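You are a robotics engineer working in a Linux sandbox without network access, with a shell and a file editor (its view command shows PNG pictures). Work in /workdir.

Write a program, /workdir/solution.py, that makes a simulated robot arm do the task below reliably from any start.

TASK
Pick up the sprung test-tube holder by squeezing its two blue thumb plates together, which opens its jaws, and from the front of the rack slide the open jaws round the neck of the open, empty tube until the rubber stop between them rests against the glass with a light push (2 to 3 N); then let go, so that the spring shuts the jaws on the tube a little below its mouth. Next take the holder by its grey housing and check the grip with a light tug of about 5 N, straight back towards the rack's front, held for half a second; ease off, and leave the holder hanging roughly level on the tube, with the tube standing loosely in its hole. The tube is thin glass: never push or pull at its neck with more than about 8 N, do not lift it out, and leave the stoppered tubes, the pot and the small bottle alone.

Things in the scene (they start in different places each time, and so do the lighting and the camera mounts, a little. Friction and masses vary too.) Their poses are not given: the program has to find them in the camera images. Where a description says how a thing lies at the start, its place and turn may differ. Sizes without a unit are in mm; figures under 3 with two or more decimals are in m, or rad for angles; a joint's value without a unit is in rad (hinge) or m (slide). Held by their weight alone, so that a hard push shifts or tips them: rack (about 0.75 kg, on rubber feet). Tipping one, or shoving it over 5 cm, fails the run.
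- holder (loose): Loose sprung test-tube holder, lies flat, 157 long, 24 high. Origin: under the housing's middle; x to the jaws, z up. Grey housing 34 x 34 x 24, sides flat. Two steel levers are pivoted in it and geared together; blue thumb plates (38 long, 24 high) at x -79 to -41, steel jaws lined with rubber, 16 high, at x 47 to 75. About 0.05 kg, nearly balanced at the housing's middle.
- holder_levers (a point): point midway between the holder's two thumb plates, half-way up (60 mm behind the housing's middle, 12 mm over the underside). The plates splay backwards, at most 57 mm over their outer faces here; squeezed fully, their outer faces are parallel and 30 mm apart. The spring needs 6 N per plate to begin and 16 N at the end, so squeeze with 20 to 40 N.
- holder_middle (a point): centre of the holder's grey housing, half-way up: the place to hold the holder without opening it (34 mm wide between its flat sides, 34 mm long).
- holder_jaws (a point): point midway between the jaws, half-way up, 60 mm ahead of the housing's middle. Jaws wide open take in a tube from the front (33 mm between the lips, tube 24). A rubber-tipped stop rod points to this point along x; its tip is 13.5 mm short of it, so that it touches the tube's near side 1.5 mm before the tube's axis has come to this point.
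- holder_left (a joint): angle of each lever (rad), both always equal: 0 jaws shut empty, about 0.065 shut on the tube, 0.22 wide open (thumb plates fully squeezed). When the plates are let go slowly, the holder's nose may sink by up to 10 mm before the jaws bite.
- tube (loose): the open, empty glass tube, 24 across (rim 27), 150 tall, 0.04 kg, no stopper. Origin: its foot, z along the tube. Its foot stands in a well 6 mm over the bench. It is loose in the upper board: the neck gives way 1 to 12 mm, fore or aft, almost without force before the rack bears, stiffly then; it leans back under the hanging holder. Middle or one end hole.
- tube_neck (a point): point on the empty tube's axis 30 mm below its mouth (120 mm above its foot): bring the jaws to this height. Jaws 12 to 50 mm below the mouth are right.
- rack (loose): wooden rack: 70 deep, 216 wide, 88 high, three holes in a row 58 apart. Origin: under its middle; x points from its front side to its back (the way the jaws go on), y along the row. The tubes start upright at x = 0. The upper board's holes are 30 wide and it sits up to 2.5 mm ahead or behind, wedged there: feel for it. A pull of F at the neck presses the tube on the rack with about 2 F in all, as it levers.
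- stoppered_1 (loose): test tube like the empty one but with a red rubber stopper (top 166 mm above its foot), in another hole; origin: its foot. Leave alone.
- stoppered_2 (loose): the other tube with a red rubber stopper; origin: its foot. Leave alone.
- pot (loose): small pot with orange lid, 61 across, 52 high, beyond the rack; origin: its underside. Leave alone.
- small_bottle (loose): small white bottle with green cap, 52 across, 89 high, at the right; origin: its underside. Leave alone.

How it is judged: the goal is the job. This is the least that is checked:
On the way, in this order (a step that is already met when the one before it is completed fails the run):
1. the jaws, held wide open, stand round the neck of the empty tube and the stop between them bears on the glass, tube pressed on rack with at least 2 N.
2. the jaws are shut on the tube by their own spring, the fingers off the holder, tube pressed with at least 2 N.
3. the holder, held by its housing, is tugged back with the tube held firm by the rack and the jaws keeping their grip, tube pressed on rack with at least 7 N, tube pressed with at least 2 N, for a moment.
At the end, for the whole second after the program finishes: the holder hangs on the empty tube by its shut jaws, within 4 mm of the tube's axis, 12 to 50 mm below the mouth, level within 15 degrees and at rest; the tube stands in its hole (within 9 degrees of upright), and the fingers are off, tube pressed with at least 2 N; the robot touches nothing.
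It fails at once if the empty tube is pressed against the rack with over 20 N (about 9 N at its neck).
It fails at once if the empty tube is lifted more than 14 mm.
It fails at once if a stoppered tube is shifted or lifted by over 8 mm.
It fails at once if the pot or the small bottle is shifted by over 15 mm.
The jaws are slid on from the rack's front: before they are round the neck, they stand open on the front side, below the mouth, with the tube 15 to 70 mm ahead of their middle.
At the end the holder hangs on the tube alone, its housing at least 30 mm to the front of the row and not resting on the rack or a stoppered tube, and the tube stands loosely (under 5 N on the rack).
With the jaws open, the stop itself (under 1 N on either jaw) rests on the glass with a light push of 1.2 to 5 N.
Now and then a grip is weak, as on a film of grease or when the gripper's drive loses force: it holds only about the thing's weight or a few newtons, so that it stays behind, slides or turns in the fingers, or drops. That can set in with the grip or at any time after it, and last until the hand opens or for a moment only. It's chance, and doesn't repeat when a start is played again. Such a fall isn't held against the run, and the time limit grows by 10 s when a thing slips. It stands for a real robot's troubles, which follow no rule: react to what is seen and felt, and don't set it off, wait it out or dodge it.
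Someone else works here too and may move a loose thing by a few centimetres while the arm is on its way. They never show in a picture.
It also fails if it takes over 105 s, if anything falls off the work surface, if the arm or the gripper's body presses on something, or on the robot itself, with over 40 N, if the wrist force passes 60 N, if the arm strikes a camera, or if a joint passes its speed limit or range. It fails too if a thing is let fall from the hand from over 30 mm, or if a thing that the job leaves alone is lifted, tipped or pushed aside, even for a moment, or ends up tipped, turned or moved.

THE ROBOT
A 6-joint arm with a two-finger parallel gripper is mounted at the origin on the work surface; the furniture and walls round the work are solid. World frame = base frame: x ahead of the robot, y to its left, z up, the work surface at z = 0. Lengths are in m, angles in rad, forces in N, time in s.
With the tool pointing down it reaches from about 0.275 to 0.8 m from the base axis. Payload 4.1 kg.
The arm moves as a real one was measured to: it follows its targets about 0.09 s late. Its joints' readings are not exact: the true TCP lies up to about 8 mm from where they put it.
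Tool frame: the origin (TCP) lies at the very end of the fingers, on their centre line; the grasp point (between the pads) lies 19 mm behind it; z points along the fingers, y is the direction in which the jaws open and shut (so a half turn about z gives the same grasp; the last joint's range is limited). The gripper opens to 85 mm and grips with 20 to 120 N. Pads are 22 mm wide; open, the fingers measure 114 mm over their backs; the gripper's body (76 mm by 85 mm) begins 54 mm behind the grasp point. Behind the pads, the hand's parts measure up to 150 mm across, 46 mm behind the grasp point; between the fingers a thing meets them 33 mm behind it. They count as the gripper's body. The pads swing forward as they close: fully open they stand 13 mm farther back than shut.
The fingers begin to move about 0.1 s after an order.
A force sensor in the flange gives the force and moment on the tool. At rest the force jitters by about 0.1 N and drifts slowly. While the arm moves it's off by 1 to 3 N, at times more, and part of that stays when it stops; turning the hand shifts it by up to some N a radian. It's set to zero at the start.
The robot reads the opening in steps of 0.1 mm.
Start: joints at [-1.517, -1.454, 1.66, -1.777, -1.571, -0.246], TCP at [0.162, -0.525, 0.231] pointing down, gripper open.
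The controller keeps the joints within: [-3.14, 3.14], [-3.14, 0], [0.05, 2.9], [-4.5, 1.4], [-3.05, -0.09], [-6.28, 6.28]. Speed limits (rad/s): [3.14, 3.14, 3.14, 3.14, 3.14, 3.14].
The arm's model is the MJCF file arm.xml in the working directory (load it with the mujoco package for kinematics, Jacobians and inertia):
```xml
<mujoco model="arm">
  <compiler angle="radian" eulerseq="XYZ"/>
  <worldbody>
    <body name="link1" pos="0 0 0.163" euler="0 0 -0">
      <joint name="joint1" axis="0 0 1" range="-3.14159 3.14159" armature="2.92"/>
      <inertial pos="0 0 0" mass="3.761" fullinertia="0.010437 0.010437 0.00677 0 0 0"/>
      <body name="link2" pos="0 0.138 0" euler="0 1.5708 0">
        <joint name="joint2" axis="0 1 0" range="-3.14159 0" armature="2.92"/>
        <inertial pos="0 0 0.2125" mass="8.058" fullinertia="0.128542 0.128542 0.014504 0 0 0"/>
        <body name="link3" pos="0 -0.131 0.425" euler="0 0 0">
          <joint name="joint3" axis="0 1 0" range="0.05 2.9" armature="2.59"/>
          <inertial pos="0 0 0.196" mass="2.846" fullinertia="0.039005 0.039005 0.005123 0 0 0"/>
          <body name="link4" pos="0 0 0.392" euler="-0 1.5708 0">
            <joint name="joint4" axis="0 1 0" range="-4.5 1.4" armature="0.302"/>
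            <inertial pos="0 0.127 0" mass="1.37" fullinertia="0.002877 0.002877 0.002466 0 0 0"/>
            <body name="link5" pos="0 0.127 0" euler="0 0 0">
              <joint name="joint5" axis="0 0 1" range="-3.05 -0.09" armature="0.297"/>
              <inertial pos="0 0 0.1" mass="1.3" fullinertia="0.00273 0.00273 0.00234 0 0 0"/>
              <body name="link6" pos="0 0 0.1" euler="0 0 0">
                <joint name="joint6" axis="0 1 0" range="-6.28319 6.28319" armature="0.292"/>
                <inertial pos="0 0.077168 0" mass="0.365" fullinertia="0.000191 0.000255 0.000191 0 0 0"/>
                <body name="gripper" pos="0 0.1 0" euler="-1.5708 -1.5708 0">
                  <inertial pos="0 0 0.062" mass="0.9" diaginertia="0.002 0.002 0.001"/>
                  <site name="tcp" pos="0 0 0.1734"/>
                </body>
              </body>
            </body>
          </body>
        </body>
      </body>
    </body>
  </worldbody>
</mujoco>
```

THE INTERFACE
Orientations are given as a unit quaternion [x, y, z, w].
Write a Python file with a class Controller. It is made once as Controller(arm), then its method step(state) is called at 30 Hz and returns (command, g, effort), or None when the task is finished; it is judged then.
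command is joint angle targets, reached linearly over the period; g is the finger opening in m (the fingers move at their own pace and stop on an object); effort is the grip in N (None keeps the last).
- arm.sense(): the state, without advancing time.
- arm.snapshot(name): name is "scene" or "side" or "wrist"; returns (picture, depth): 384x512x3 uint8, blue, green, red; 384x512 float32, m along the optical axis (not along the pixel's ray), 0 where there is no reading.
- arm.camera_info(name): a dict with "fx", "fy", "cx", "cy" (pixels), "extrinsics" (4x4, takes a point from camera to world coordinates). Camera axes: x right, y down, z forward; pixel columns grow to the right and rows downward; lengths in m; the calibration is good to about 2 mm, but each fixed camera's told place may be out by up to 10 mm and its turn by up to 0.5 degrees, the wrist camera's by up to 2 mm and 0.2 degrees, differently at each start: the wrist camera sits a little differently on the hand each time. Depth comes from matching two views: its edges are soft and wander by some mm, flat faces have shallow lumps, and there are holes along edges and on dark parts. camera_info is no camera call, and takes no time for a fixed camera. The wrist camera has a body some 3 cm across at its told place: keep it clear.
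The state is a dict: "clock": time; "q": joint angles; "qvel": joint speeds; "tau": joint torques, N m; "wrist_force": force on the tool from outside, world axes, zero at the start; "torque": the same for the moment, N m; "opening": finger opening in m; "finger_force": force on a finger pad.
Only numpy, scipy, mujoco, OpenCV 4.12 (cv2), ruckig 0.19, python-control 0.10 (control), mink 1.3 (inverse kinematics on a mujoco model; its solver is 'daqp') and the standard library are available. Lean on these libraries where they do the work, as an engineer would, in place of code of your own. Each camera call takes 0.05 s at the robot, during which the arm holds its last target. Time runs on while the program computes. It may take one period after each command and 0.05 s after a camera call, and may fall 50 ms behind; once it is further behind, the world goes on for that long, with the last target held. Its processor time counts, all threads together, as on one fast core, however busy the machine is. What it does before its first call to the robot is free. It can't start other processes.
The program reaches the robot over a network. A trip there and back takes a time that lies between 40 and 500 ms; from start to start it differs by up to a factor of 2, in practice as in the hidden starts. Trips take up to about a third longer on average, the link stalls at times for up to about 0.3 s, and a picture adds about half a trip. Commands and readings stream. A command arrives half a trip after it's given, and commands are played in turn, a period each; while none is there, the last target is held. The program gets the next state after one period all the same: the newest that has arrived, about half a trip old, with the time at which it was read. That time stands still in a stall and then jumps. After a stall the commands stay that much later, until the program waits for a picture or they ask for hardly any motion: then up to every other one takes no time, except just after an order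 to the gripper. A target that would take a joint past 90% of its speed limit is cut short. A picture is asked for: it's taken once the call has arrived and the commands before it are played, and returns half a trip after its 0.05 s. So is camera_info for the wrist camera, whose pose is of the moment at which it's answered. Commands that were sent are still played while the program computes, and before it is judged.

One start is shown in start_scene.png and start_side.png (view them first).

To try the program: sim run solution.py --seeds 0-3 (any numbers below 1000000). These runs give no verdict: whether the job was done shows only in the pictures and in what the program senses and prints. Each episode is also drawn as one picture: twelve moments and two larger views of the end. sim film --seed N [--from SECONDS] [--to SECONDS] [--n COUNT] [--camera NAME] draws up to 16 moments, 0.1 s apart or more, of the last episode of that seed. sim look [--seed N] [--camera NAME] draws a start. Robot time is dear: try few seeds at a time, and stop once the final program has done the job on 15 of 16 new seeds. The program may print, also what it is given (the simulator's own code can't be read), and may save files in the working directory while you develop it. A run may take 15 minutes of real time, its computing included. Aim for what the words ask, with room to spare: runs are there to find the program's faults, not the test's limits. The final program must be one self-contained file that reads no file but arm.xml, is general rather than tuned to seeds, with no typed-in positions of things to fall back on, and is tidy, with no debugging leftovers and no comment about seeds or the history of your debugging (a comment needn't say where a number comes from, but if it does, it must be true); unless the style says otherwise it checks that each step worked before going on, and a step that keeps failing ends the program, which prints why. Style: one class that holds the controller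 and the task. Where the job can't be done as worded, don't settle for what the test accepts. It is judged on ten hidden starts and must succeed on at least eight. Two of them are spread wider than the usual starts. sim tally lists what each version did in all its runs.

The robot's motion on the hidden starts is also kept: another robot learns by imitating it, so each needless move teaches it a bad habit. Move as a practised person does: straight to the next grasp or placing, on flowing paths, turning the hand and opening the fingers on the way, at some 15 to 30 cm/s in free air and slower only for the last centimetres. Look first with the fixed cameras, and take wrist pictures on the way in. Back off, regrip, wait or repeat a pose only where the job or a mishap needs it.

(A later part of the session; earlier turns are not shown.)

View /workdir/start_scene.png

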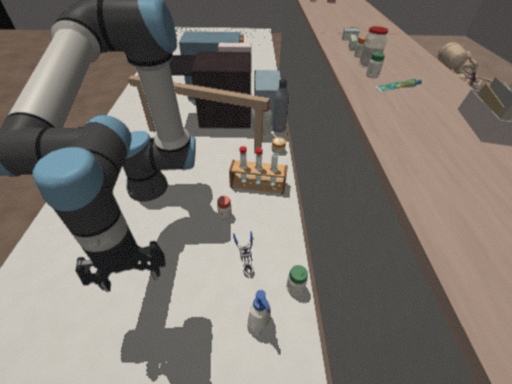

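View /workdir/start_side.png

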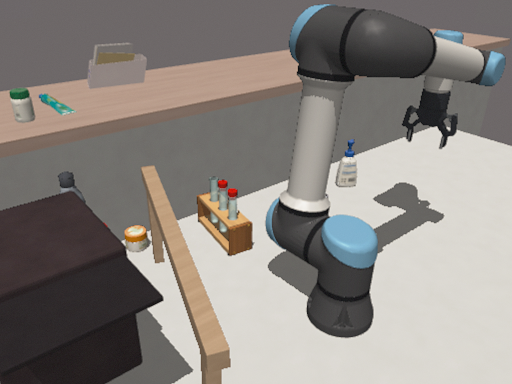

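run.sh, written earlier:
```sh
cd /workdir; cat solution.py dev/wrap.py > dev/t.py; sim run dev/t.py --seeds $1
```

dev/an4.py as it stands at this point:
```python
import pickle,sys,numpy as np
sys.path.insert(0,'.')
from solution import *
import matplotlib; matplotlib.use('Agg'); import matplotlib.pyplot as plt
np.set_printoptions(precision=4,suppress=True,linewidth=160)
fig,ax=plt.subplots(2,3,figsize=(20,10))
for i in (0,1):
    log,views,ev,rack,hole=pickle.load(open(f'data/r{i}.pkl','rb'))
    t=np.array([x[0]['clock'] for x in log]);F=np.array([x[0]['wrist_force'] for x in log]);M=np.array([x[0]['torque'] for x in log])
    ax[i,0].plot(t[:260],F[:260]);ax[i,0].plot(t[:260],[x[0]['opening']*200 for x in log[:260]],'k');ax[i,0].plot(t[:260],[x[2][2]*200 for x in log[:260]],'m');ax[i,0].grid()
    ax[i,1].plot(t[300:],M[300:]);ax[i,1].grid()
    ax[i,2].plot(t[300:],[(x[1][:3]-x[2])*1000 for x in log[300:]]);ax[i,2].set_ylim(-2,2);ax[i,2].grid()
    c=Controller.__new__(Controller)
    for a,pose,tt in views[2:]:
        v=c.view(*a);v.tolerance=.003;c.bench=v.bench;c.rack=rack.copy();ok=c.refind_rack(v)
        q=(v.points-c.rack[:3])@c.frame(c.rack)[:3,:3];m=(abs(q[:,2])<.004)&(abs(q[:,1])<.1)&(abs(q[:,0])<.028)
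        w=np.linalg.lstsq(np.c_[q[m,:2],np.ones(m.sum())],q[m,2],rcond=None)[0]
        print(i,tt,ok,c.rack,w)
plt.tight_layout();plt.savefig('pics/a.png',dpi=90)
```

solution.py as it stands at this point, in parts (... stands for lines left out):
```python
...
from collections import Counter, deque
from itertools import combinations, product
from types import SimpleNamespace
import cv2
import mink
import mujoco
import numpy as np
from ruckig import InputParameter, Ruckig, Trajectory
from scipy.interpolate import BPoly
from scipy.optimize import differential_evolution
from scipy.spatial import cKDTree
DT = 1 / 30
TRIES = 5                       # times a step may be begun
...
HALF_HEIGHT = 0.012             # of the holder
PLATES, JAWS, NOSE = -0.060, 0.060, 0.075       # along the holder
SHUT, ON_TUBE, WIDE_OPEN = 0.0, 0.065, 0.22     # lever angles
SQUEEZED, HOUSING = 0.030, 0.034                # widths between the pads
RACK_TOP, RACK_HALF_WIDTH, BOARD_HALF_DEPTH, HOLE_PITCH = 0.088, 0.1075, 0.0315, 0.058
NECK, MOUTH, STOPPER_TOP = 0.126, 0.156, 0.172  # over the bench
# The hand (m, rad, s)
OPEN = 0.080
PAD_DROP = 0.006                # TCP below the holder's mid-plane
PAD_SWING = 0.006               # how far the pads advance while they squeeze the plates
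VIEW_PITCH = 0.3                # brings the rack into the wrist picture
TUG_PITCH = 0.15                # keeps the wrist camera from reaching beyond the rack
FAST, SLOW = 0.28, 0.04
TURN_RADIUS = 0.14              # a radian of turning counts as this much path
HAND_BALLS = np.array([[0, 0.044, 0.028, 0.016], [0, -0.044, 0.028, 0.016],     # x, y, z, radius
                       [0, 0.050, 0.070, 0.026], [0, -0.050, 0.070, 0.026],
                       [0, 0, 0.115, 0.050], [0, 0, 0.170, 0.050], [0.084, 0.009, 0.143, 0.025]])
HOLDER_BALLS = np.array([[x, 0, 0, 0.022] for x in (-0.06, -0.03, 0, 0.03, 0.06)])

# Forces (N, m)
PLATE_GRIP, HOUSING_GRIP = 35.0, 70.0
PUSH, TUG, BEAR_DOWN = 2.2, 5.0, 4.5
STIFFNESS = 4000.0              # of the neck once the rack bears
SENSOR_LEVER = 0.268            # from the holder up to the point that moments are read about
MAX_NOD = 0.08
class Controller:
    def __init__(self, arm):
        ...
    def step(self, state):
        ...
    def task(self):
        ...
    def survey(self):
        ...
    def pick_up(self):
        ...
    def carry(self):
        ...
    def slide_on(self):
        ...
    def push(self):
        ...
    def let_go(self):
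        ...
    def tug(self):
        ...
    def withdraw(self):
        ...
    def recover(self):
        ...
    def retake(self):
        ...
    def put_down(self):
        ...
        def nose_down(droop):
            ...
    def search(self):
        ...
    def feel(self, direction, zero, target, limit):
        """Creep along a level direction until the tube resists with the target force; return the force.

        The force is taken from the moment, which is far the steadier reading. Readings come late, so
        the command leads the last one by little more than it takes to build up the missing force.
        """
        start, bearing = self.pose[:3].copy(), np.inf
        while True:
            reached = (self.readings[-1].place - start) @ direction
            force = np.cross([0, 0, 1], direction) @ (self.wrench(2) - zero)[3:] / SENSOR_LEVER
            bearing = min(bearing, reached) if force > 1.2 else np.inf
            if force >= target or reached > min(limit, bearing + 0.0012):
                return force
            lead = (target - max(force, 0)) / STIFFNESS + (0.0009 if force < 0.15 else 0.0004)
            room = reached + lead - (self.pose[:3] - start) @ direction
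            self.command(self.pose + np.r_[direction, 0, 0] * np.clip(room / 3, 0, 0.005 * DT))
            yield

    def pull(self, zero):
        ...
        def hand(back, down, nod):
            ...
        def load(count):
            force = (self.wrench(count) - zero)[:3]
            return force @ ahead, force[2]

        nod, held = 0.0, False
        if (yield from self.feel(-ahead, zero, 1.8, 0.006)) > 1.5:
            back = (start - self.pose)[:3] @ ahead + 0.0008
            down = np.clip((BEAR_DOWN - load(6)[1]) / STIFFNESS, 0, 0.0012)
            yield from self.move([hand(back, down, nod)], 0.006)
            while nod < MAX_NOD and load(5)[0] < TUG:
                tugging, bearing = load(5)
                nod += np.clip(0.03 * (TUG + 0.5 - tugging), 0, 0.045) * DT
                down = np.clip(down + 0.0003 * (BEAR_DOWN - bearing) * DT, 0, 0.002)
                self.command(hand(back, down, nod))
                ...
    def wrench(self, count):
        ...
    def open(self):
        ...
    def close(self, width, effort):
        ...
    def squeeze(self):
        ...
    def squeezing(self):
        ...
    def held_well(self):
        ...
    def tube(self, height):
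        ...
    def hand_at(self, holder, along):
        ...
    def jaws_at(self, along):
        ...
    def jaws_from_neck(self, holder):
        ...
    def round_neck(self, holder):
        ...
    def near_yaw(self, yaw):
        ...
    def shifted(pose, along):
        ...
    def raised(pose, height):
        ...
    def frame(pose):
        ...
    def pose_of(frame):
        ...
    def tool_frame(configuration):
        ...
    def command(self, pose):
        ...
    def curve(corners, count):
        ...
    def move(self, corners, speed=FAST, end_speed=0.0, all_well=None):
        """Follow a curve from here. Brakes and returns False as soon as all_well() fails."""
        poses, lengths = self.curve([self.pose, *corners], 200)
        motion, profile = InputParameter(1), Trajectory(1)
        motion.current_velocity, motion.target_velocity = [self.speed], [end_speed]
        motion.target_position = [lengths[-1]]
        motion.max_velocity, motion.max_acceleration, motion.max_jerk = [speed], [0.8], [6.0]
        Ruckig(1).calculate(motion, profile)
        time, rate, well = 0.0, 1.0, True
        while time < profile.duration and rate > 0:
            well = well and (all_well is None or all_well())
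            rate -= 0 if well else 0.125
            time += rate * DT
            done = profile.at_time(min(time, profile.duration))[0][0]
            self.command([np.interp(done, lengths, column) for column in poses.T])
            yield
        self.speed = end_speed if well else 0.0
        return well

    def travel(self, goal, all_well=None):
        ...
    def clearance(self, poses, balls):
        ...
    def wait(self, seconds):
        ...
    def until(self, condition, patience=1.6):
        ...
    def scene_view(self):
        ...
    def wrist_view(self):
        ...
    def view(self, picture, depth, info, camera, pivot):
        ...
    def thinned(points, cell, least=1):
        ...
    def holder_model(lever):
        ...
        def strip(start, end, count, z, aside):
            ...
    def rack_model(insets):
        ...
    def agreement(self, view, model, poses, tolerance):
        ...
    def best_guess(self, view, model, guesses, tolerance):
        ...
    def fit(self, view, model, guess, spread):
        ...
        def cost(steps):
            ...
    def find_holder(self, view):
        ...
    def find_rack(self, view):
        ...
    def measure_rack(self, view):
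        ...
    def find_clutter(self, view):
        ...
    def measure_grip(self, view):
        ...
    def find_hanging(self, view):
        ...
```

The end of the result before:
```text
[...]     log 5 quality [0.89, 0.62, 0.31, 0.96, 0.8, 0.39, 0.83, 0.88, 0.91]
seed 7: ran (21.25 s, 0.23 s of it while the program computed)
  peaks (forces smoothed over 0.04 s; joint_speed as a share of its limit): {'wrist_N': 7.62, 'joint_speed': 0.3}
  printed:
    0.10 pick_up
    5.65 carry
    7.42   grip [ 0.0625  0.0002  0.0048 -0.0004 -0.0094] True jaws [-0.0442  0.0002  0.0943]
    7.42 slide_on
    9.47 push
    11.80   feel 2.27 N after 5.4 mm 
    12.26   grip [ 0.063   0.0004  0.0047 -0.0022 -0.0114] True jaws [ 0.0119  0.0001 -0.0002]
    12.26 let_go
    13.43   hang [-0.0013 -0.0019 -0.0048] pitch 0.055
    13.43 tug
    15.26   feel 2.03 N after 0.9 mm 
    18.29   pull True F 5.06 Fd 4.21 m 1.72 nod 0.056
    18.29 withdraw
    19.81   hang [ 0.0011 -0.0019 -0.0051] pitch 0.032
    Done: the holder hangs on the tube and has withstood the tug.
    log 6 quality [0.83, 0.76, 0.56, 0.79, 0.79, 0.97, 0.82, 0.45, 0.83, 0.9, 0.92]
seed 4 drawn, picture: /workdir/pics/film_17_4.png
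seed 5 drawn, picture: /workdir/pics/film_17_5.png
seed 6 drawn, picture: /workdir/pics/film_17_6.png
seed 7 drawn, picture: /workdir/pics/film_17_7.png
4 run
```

```bash
cd /workdir; cat > dev/pt.py <<'E'
import pickle,sys,numpy as np
import matplotlib; matplotlib.use('Agg'); import matplotlib.pyplot as plt
ids=sys.argv[1:];fig,ax=plt.subplots(len(ids),2,figsize=(20,3.6*len(ids)),squeeze=False)
for a,i in zip(ax,ids):
    log,views,ev,rack,hole=pickle.load(open(f'data/r{i}.pkl','rb'))
    d=np.array([np.cos(rack[3]),np.sin(rack[3]),0]);r=np.cross(d,[0,0,1])
    t=np.array([x[0]['clock'] for x in log]);W=np.array([np.r_[x[0]['wrist_force'],x[0]['torque']] for x in log]);op=np.array([x[0]['opening'] for x in log]);P=np.array([x[1] for x in log]);X=np.array([x[2] for x in log])
    k=[e[1] for e in ev if e[2]==('tug',)][0];k+=np.argmax(op[k:]<.042);W=W-W[k-6:k].mean(0);s=slice(k-10,None)
    a[0].plot(t[s],W[s,:3]@d,t[s],W[s,2],t[s],W[s,3:]@r*2,t[s],(.15-P[s,4])*50,t[s],W[s,:3]@r,lw=1);a[0].grid();a[0].set_ylim(-2,7);a[0].set_title(i)
    v=np.linalg.norm(np.diff(P[:,:3],axis=0),axis=1)*30;a[1].plot(t[1:],v,t,P[:,2],t,op);a[1].grid()
plt.tight_layout();plt.savefig('pics/a.png',dpi=90)
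E
python dev/pt.py 7 4 5 6
```

View /workdir/pics/a.png

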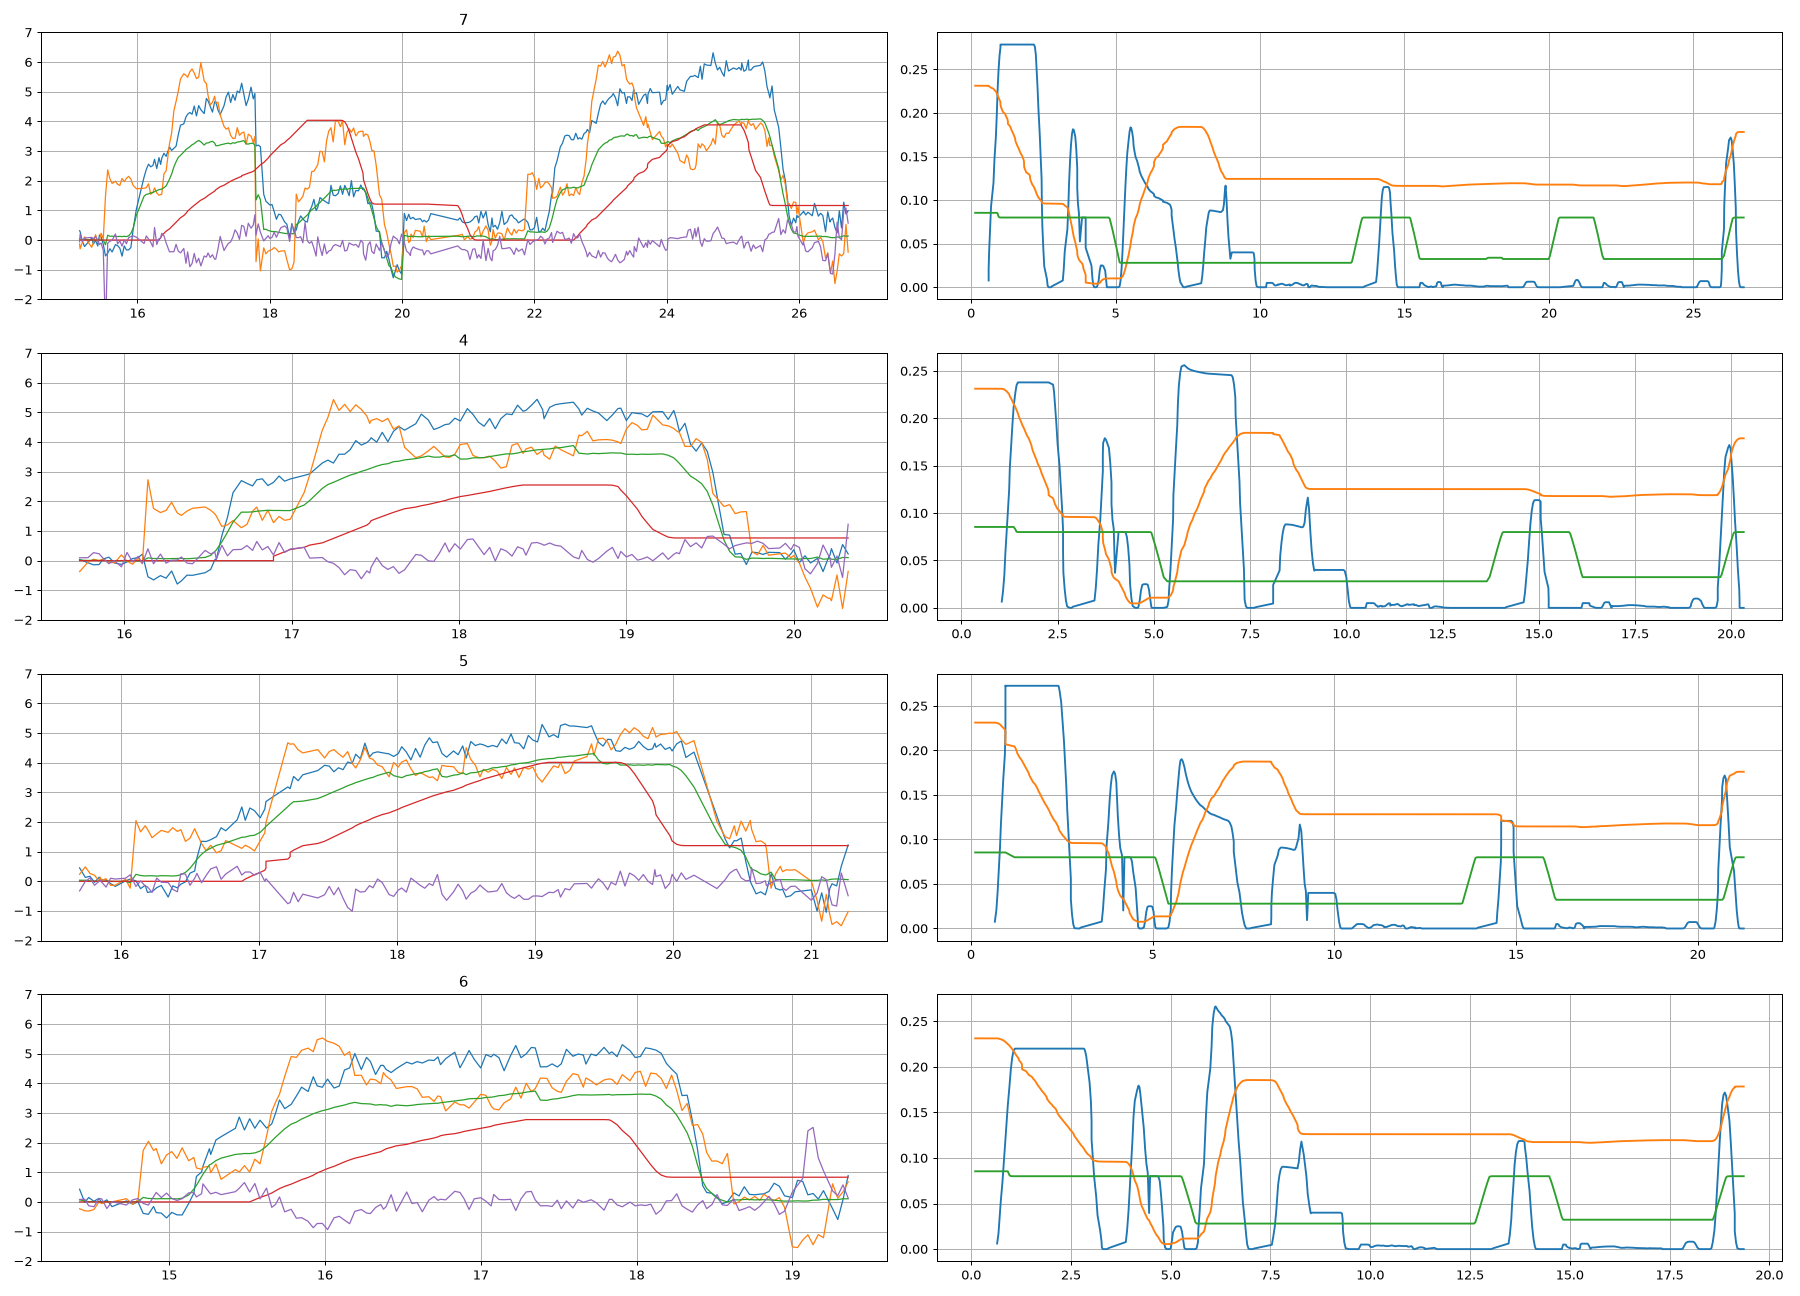

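```bash
cd /workdir; python - <<'E'
s=open('solution.py').read()
old=s[s.index('        time, rate, well = 0.0'):s.index('        self.speed = end_speed if well')]
s=s.replace(old,'''        periods = max(1, round(profile.duration / DT))
        tick, rate, well = 0.0, 1.0, True
        while tick < periods and rate > 0:
            well = well and (all_well is None or all_well())
            rate -= 0 if well else 0.125
            tick = min(tick + rate, periods)
            done = profile.at_time(profile.duration * tick / periods)[0][0]
            self.command([np.interp(done, lengths, column) for column in poses.T])
            yield
''')
s=s.replace("TURN_RADIUS = 0.14 ","TURN_RADIUS = 0.12 ")
s=s.replace('''        start, bearing = self.pose[:3].copy(), np.inf
''','''        start, bearing, deadline = self.pose[:3].copy(), np.inf, self.state["clock"] + 12
''').replace("reached > min(limit, bearing + 0.0012):",'reached > min(limit, bearing + 0.0012) or self.state["clock"] > deadline:')
s=s.replace("down = np.clip((BEAR_DOWN - load(6)[1]) / STIFFNESS, 0, 0.0012)","down = np.clip(0.7 * (BEAR_DOWN - load(6)[1]) / STIFFNESS, 0, 0.001)")
s=s.replace('''                nod += np.clip(0.03 * (TUG + 0.5 - tugging), 0, 0.045) * DT
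                down = np.clip(down + 0.0003 * (BEAR_DOWN - bearing) * DT, 0, 0.002)
''','''                nodding = np.clip(0.03 * (TUG + 0.7 - tugging), 0, 0.045)
                nod += nodding * DT
                down = np.clip(down + (0.008 * nodding + 0.0003 * (BEAR_DOWN - bearing)) * DT, 0, 0.0025)
''')
open('solution.py','w').write(s)
E
bash dev/run.sh 8-15 | grep -v drawn
```

```text
seed 8: ran (20.38 s, 0.28 s of it while the program computed)
  peaks (forces smoothed over 0.04 s; joint_speed as a share of its limit): {'wrist_N': 7.11, 'joint_speed': 0.27}; upsets: ['holder was moved 16 mm at 2.1 s']
  printed:
    0.15 pick_up
    4.78 carry
    7.10   grip [ 0.0647 -0.0012  0.0061 -0.0002  0.0158] True jaws [-0.0429 -0.0012  0.0975]
    7.10 slide_on
    9.11 push
    11.25   feel 2.36 N after 5.2 mm 
    11.72   grip [ 0.064  -0.0013  0.0059 -0.0004  0.0162] True jaws [ 0.0105 -0.0001 -0.0003]
    11.72 let_go
    12.82   hang [-0.0022  0.0024 -0.0053] pitch 0.056
    12.82 tug
    14.86   feel 1.90 N after 0.8 mm 
    17.48   pull True F 5.24 Fd 4.12 m 1.90 nod 0.063
    17.48 withdraw
    18.93   hang [-0.0005  0.0025 -0.0059] pitch 0.033
    Done: the holder hangs on the tube and has withstood the tug.
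    log 10 quality [0.9, 0.72, 0.4, 0.8, 0.43, 0.89, 0.82, 0.4, 0.82, 0.89, 0.92]
seed 9: ran (20.62 s, 0.25 s of it while the program computed)
  peaks (forces smoothed over 0.04 s; joint_speed as a share of its limit): {'wrist_N': 7.88, 'joint_speed': 0.37}; upsets: ['holder was moved 22 mm at 2.6 s']
  printed:
    0.12 pick_up
    5.15 carry
    7.17   grip [ 0.0626 -0.0016  0.0063 -0.0016  0.0042] True jaws [-0.0448 -0.0017  0.0966]
    7.17 slide_on
    9.17 push
    11.33   feel 2.33 N after 4.7 mm 
    11.82   grip [ 0.0623 -0.0011  0.0061 -0.0028  0.0089] True jaws [ 0.0105  0.0005 -0.0001]
    11.82 let_go
    12.97   hang [-0.0012 -0.0002 -0.0051] pitch 0.055
    12.97 tug
    14.85   feel 1.91 N after 0.9 mm 
    17.68   pull True F 5.06 Fd 4.29 m 1.94 nod 0.062
    17.68 withdraw
    19.11   hang [-0.0012  0.0002 -0.0048] pitch 0.039
    Done: the holder hangs on the tube and has withstood the tug.
    log 8 quality [0.81, 0.77, 0.46, 0.77, 0.46, 1.0, 0.83, 0.45, 0.83, 0.89, 0.93]
seed 10: ran (20.98 s, 0.21 s of it while the program computed)
  peaks (forces smoothed over 0.04 s; joint_speed as a share of its limit): {'wrist_N': 8.4, 'joint_speed': 0.58}
  printed:
    0.10 pick_up
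    4.69 carry
    6.94   grip [ 0.0653 -0.0006  0.0061  0.0028  0.0165] True jaws [-0.0424 -0.0004  0.0979]
    6.94 slide_on
    8.96 push
    11.12   feel 2.30 N after 5.5 mm 
    11.67   grip [ 0.0656  0.0006  0.0056 -0.0016  0.0043] True jaws [ 0.0118  0.0009 -0.0014]
    11.67 let_go
    12.82   hang [-0.0019 -0.0033 -0.004 ] pitch 0.065
    12.82 tug
    14.76   feel 1.90 N after 0.8 mm 
    18.10   pull True F 5.06 Fd 4.10 m 1.98 nod 0.081
    18.10 withdraw
    19.53   hang [-0.001  -0.0003 -0.0047] pitch 0.029
    Done: the holder hangs on the tube and has withstood the tug.
    log 9 quality [0.91, 0.79, 0.76, 0.94, 0.83, 0.47, 0.83, 0.88, 0.92]
seed 11: ran (23.07 s, 0.18 s of it while the program computed)
  peaks (forces smoothed over 0.04 s; joint_speed as a share of its limit): {'wrist_N': 9.85, 'joint_speed': 0.58}
  printed:
    0.17 pick_up
    5.63 carry
    8.22   grip [ 0.0633 -0.0006  0.0055 -0.0023 -0.0217] True jaws [-0.0434 -0.0007  0.0961]
    8.22 slide_on
    10.28 push
    12.80   feel 2.22 N after 4.9 mm 
    13.38   grip [ 0.0638 -0.0005  0.0052 -0.0004 -0.0175] True jaws [ 0.0114  0.0002 -0.0006]
    13.38 let_go
    14.80   hang [-0.0023 -0.0016 -0.0018] pitch 0.073
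    14.80 tug
    16.99   feel 1.89 N after 0.8 mm 
    19.98   pull True F 5.58 Fd 4.69 m 1.83 nod 0.074
    19.98 withdraw
    21.57   hang [-0.0009 -0.0032 -0.0022] pitch 0.044
    Done: the holder hangs on the tube and has withstood the tug.
    log 11 quality [0.92, 0.76, 0.76, 1.0, 0.81, 0.4, 0.82, 0.89, 0.93]
seed 12: ran (36.17 s, 0.2 s of it while the program computed)
  peaks (forces smoothed over 0.04 s; joint_speed as a share of its limit): {'wrist_N': 6.9, 'joint_speed': 0.5}
  printed:
    0.13 pick_up
    5.00 carry
    7.72   grip [ 0.0628  0.0002  0.0052 -0.0005 -0.0149] True jaws [-0.0439  0.0002  0.0951]
    7.72 slide_on
    9.67 push
    12.24   feel 2.24 N after 5.3 mm 
    12.80   grip [ 0.0629 -0.0002  0.0051 -0.0012 -0.0113] True jaws [ 0.0114 -0.0004  0.0001]
    12.80 let_go
    14.07   hang [-0.0012 -0.0011 -0.0054] pitch 0.047
    14.07 tug
    20.85   feel 0.89 N after 6.5 mm 
    21.18   pull False F 2.10 Fd 0.20 m 0.24 nod 0.000
    The tug did not come to its force; taking the housing again.
    21.18 let_go
    22.43   hang [ 0.0005 -0.0005 -0.0045] pitch 0.060
    22.43 tug
    23.94   feel 1.86 N after 1.3 mm 
    27.01   pull False F 3.00 Fd -0.25 m 0.50 nod 0.081
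    The tug did not come to its force; taking the housing again.
    27.01 let_go
    28.25   hang [ 0.0008 -0.0007 -0.0052] pitch 0.050
    28.25 tug
    29.82   feel 1.95 N after 0.8 mm 
    33.10   pull True F 4.92 Fd 4.35 m 1.91 nod 0.080
    33.10 withdraw
    34.68   hang [ 0.001  -0.0003 -0.0062] pitch 0.010
    Done: the holder hangs on the tube and has withstood the tug.
    log 15 quality [0.88, 0.71, 0.71, 0.98, 0.82, 0.49, 0.81, 0.9, 0.78, 0.77, 0.92]
seed 13: ran (26.72 s, 0.19 s of it while the program computed)
  peaks (forces smoothed over 0.04 s; joint_speed as a share of its limit): {'wrist_N': 7.05, 'joint_speed': 0.68}; upsets: ['holder was moved 32 mm at 1.9 s']
  printed:
    0.12 pick_up
    5.09 carry
    7.79   grip [ 0.0652 -0.0007  0.0063  0.002   0.0134] True jaws [-0.0425 -0.0006  0.0987]
    7.79 slide_on
    9.80 push
    11.26   feel 2.35 N after 3.0 mm 
    11.80   grip [ 0.0654 -0.0004  0.0057  0.003   0.0019] True jaws [ 0.0091  0.0003 -0.0016]
    11.80 let_go
    13.10   hang [-0.0044  0.0016 -0.0015] pitch 0.089
    13.10 tug
    15.22   feel 1.82 N after 0.9 mm 
    18.23   pull False F 2.88 Fd 3.34 m 0.95 nod 0.081
    The tug did not come to its force; taking the housing again.
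    18.23 let_go
    19.52   hang [-0.0034  0.0011 -0.0009] pitch 0.100
    19.52 tug
    21.02   feel 1.97 N after 0.9 mm 
    23.71   pull True F 5.27 Fd 4.11 m 1.74 nod 0.062
    23.71 withdraw
    25.23   hang [-0.0016 -0.0012 -0.0018] pitch 0.068
    Done: the holder hangs on the tube and has withstood the tug.
    log 14 quality [0.93, 0.63, 0.71, 0.79, 0.81, 0.47, 0.81, 0.88, 0.8, 0.94]
seed 14: ran (20.97 s, 0.17 s of it while the program computed)
  peaks (forces smoothed over 0.04 s; joint_speed as a share of its limit): {'wrist_N': 7.35, 'joint_speed': 0.49}
  printed:
    0.13 pick_up
    5.20 carry
    7.25   grip [ 0.0622 -0.0004  0.0047  0.0009 -0.0079] True jaws [-0.0445 -0.0003  0.0944]
    7.25 slide_on
    9.23 push
    11.50   feel 2.21 N after 5.2 mm 
    11.98   grip [ 0.0631 -0.0001  0.0045  0.0012 -0.0133] True jaws [ 0.0121  0.0002 -0.0006]
    11.98 let_go
    13.17   hang [-0.0019  0.0005 -0.0048] pitch 0.051
    13.17 tug
    15.08   feel 2.09 N after 0.9 mm 
    18.07   pull True F 5.02 Fd 5.05 m 1.97 nod 0.075
    18.07 withdraw
    19.51   hang [-0.0008 -0.     -0.0049] pitch 0.025
    Done: the holder hangs on the tube and has withstood the tug.
    log 12 quality [0.85, 0.82, 0.82, 1.0, 0.83, 0.43, 0.83, 0.9, 0.93]
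seed 15: ran (21.22 s, 0.23 s of it while the program computed)
  peaks (forces smoothed over 0.04 s; joint_speed as a share of its limit): {'wrist_N': 7.22, 'joint_speed': 0.51}
  printed:
    0.13 pick_up
    4.84 carry
    7.09   grip [ 0.0656 -0.0003  0.0061 -0.0028  0.0229] True jaws [-0.0422 -0.0005  0.0984]
    7.09 slide_on
    9.07 push
    11.35   feel 2.25 N after 5.4 mm 
    11.82   grip [ 0.064   0.001   0.0057 -0.0025  0.0087] True jaws [ 0.0098  0.0013 -0.0013]
    11.82 let_go
    12.98   hang [-0.002  -0.0005 -0.0067] pitch 0.077
    12.98 tug
    14.94   feel 1.98 N after 0.8 mm 
    18.24   pull True F 5.31 Fd 4.33 m 1.96 nod 0.081
    18.24 withdraw
    19.73   hang [-0.0005 -0.0009 -0.0067] pitch 0.055
    Done: the holder hangs on the tube and has withstood the tug.
    log 13 quality [0.85, 0.81, 0.8, 0.92, 0.83, 0.36, 0.83, 0.87, 0.94]
8 run
```

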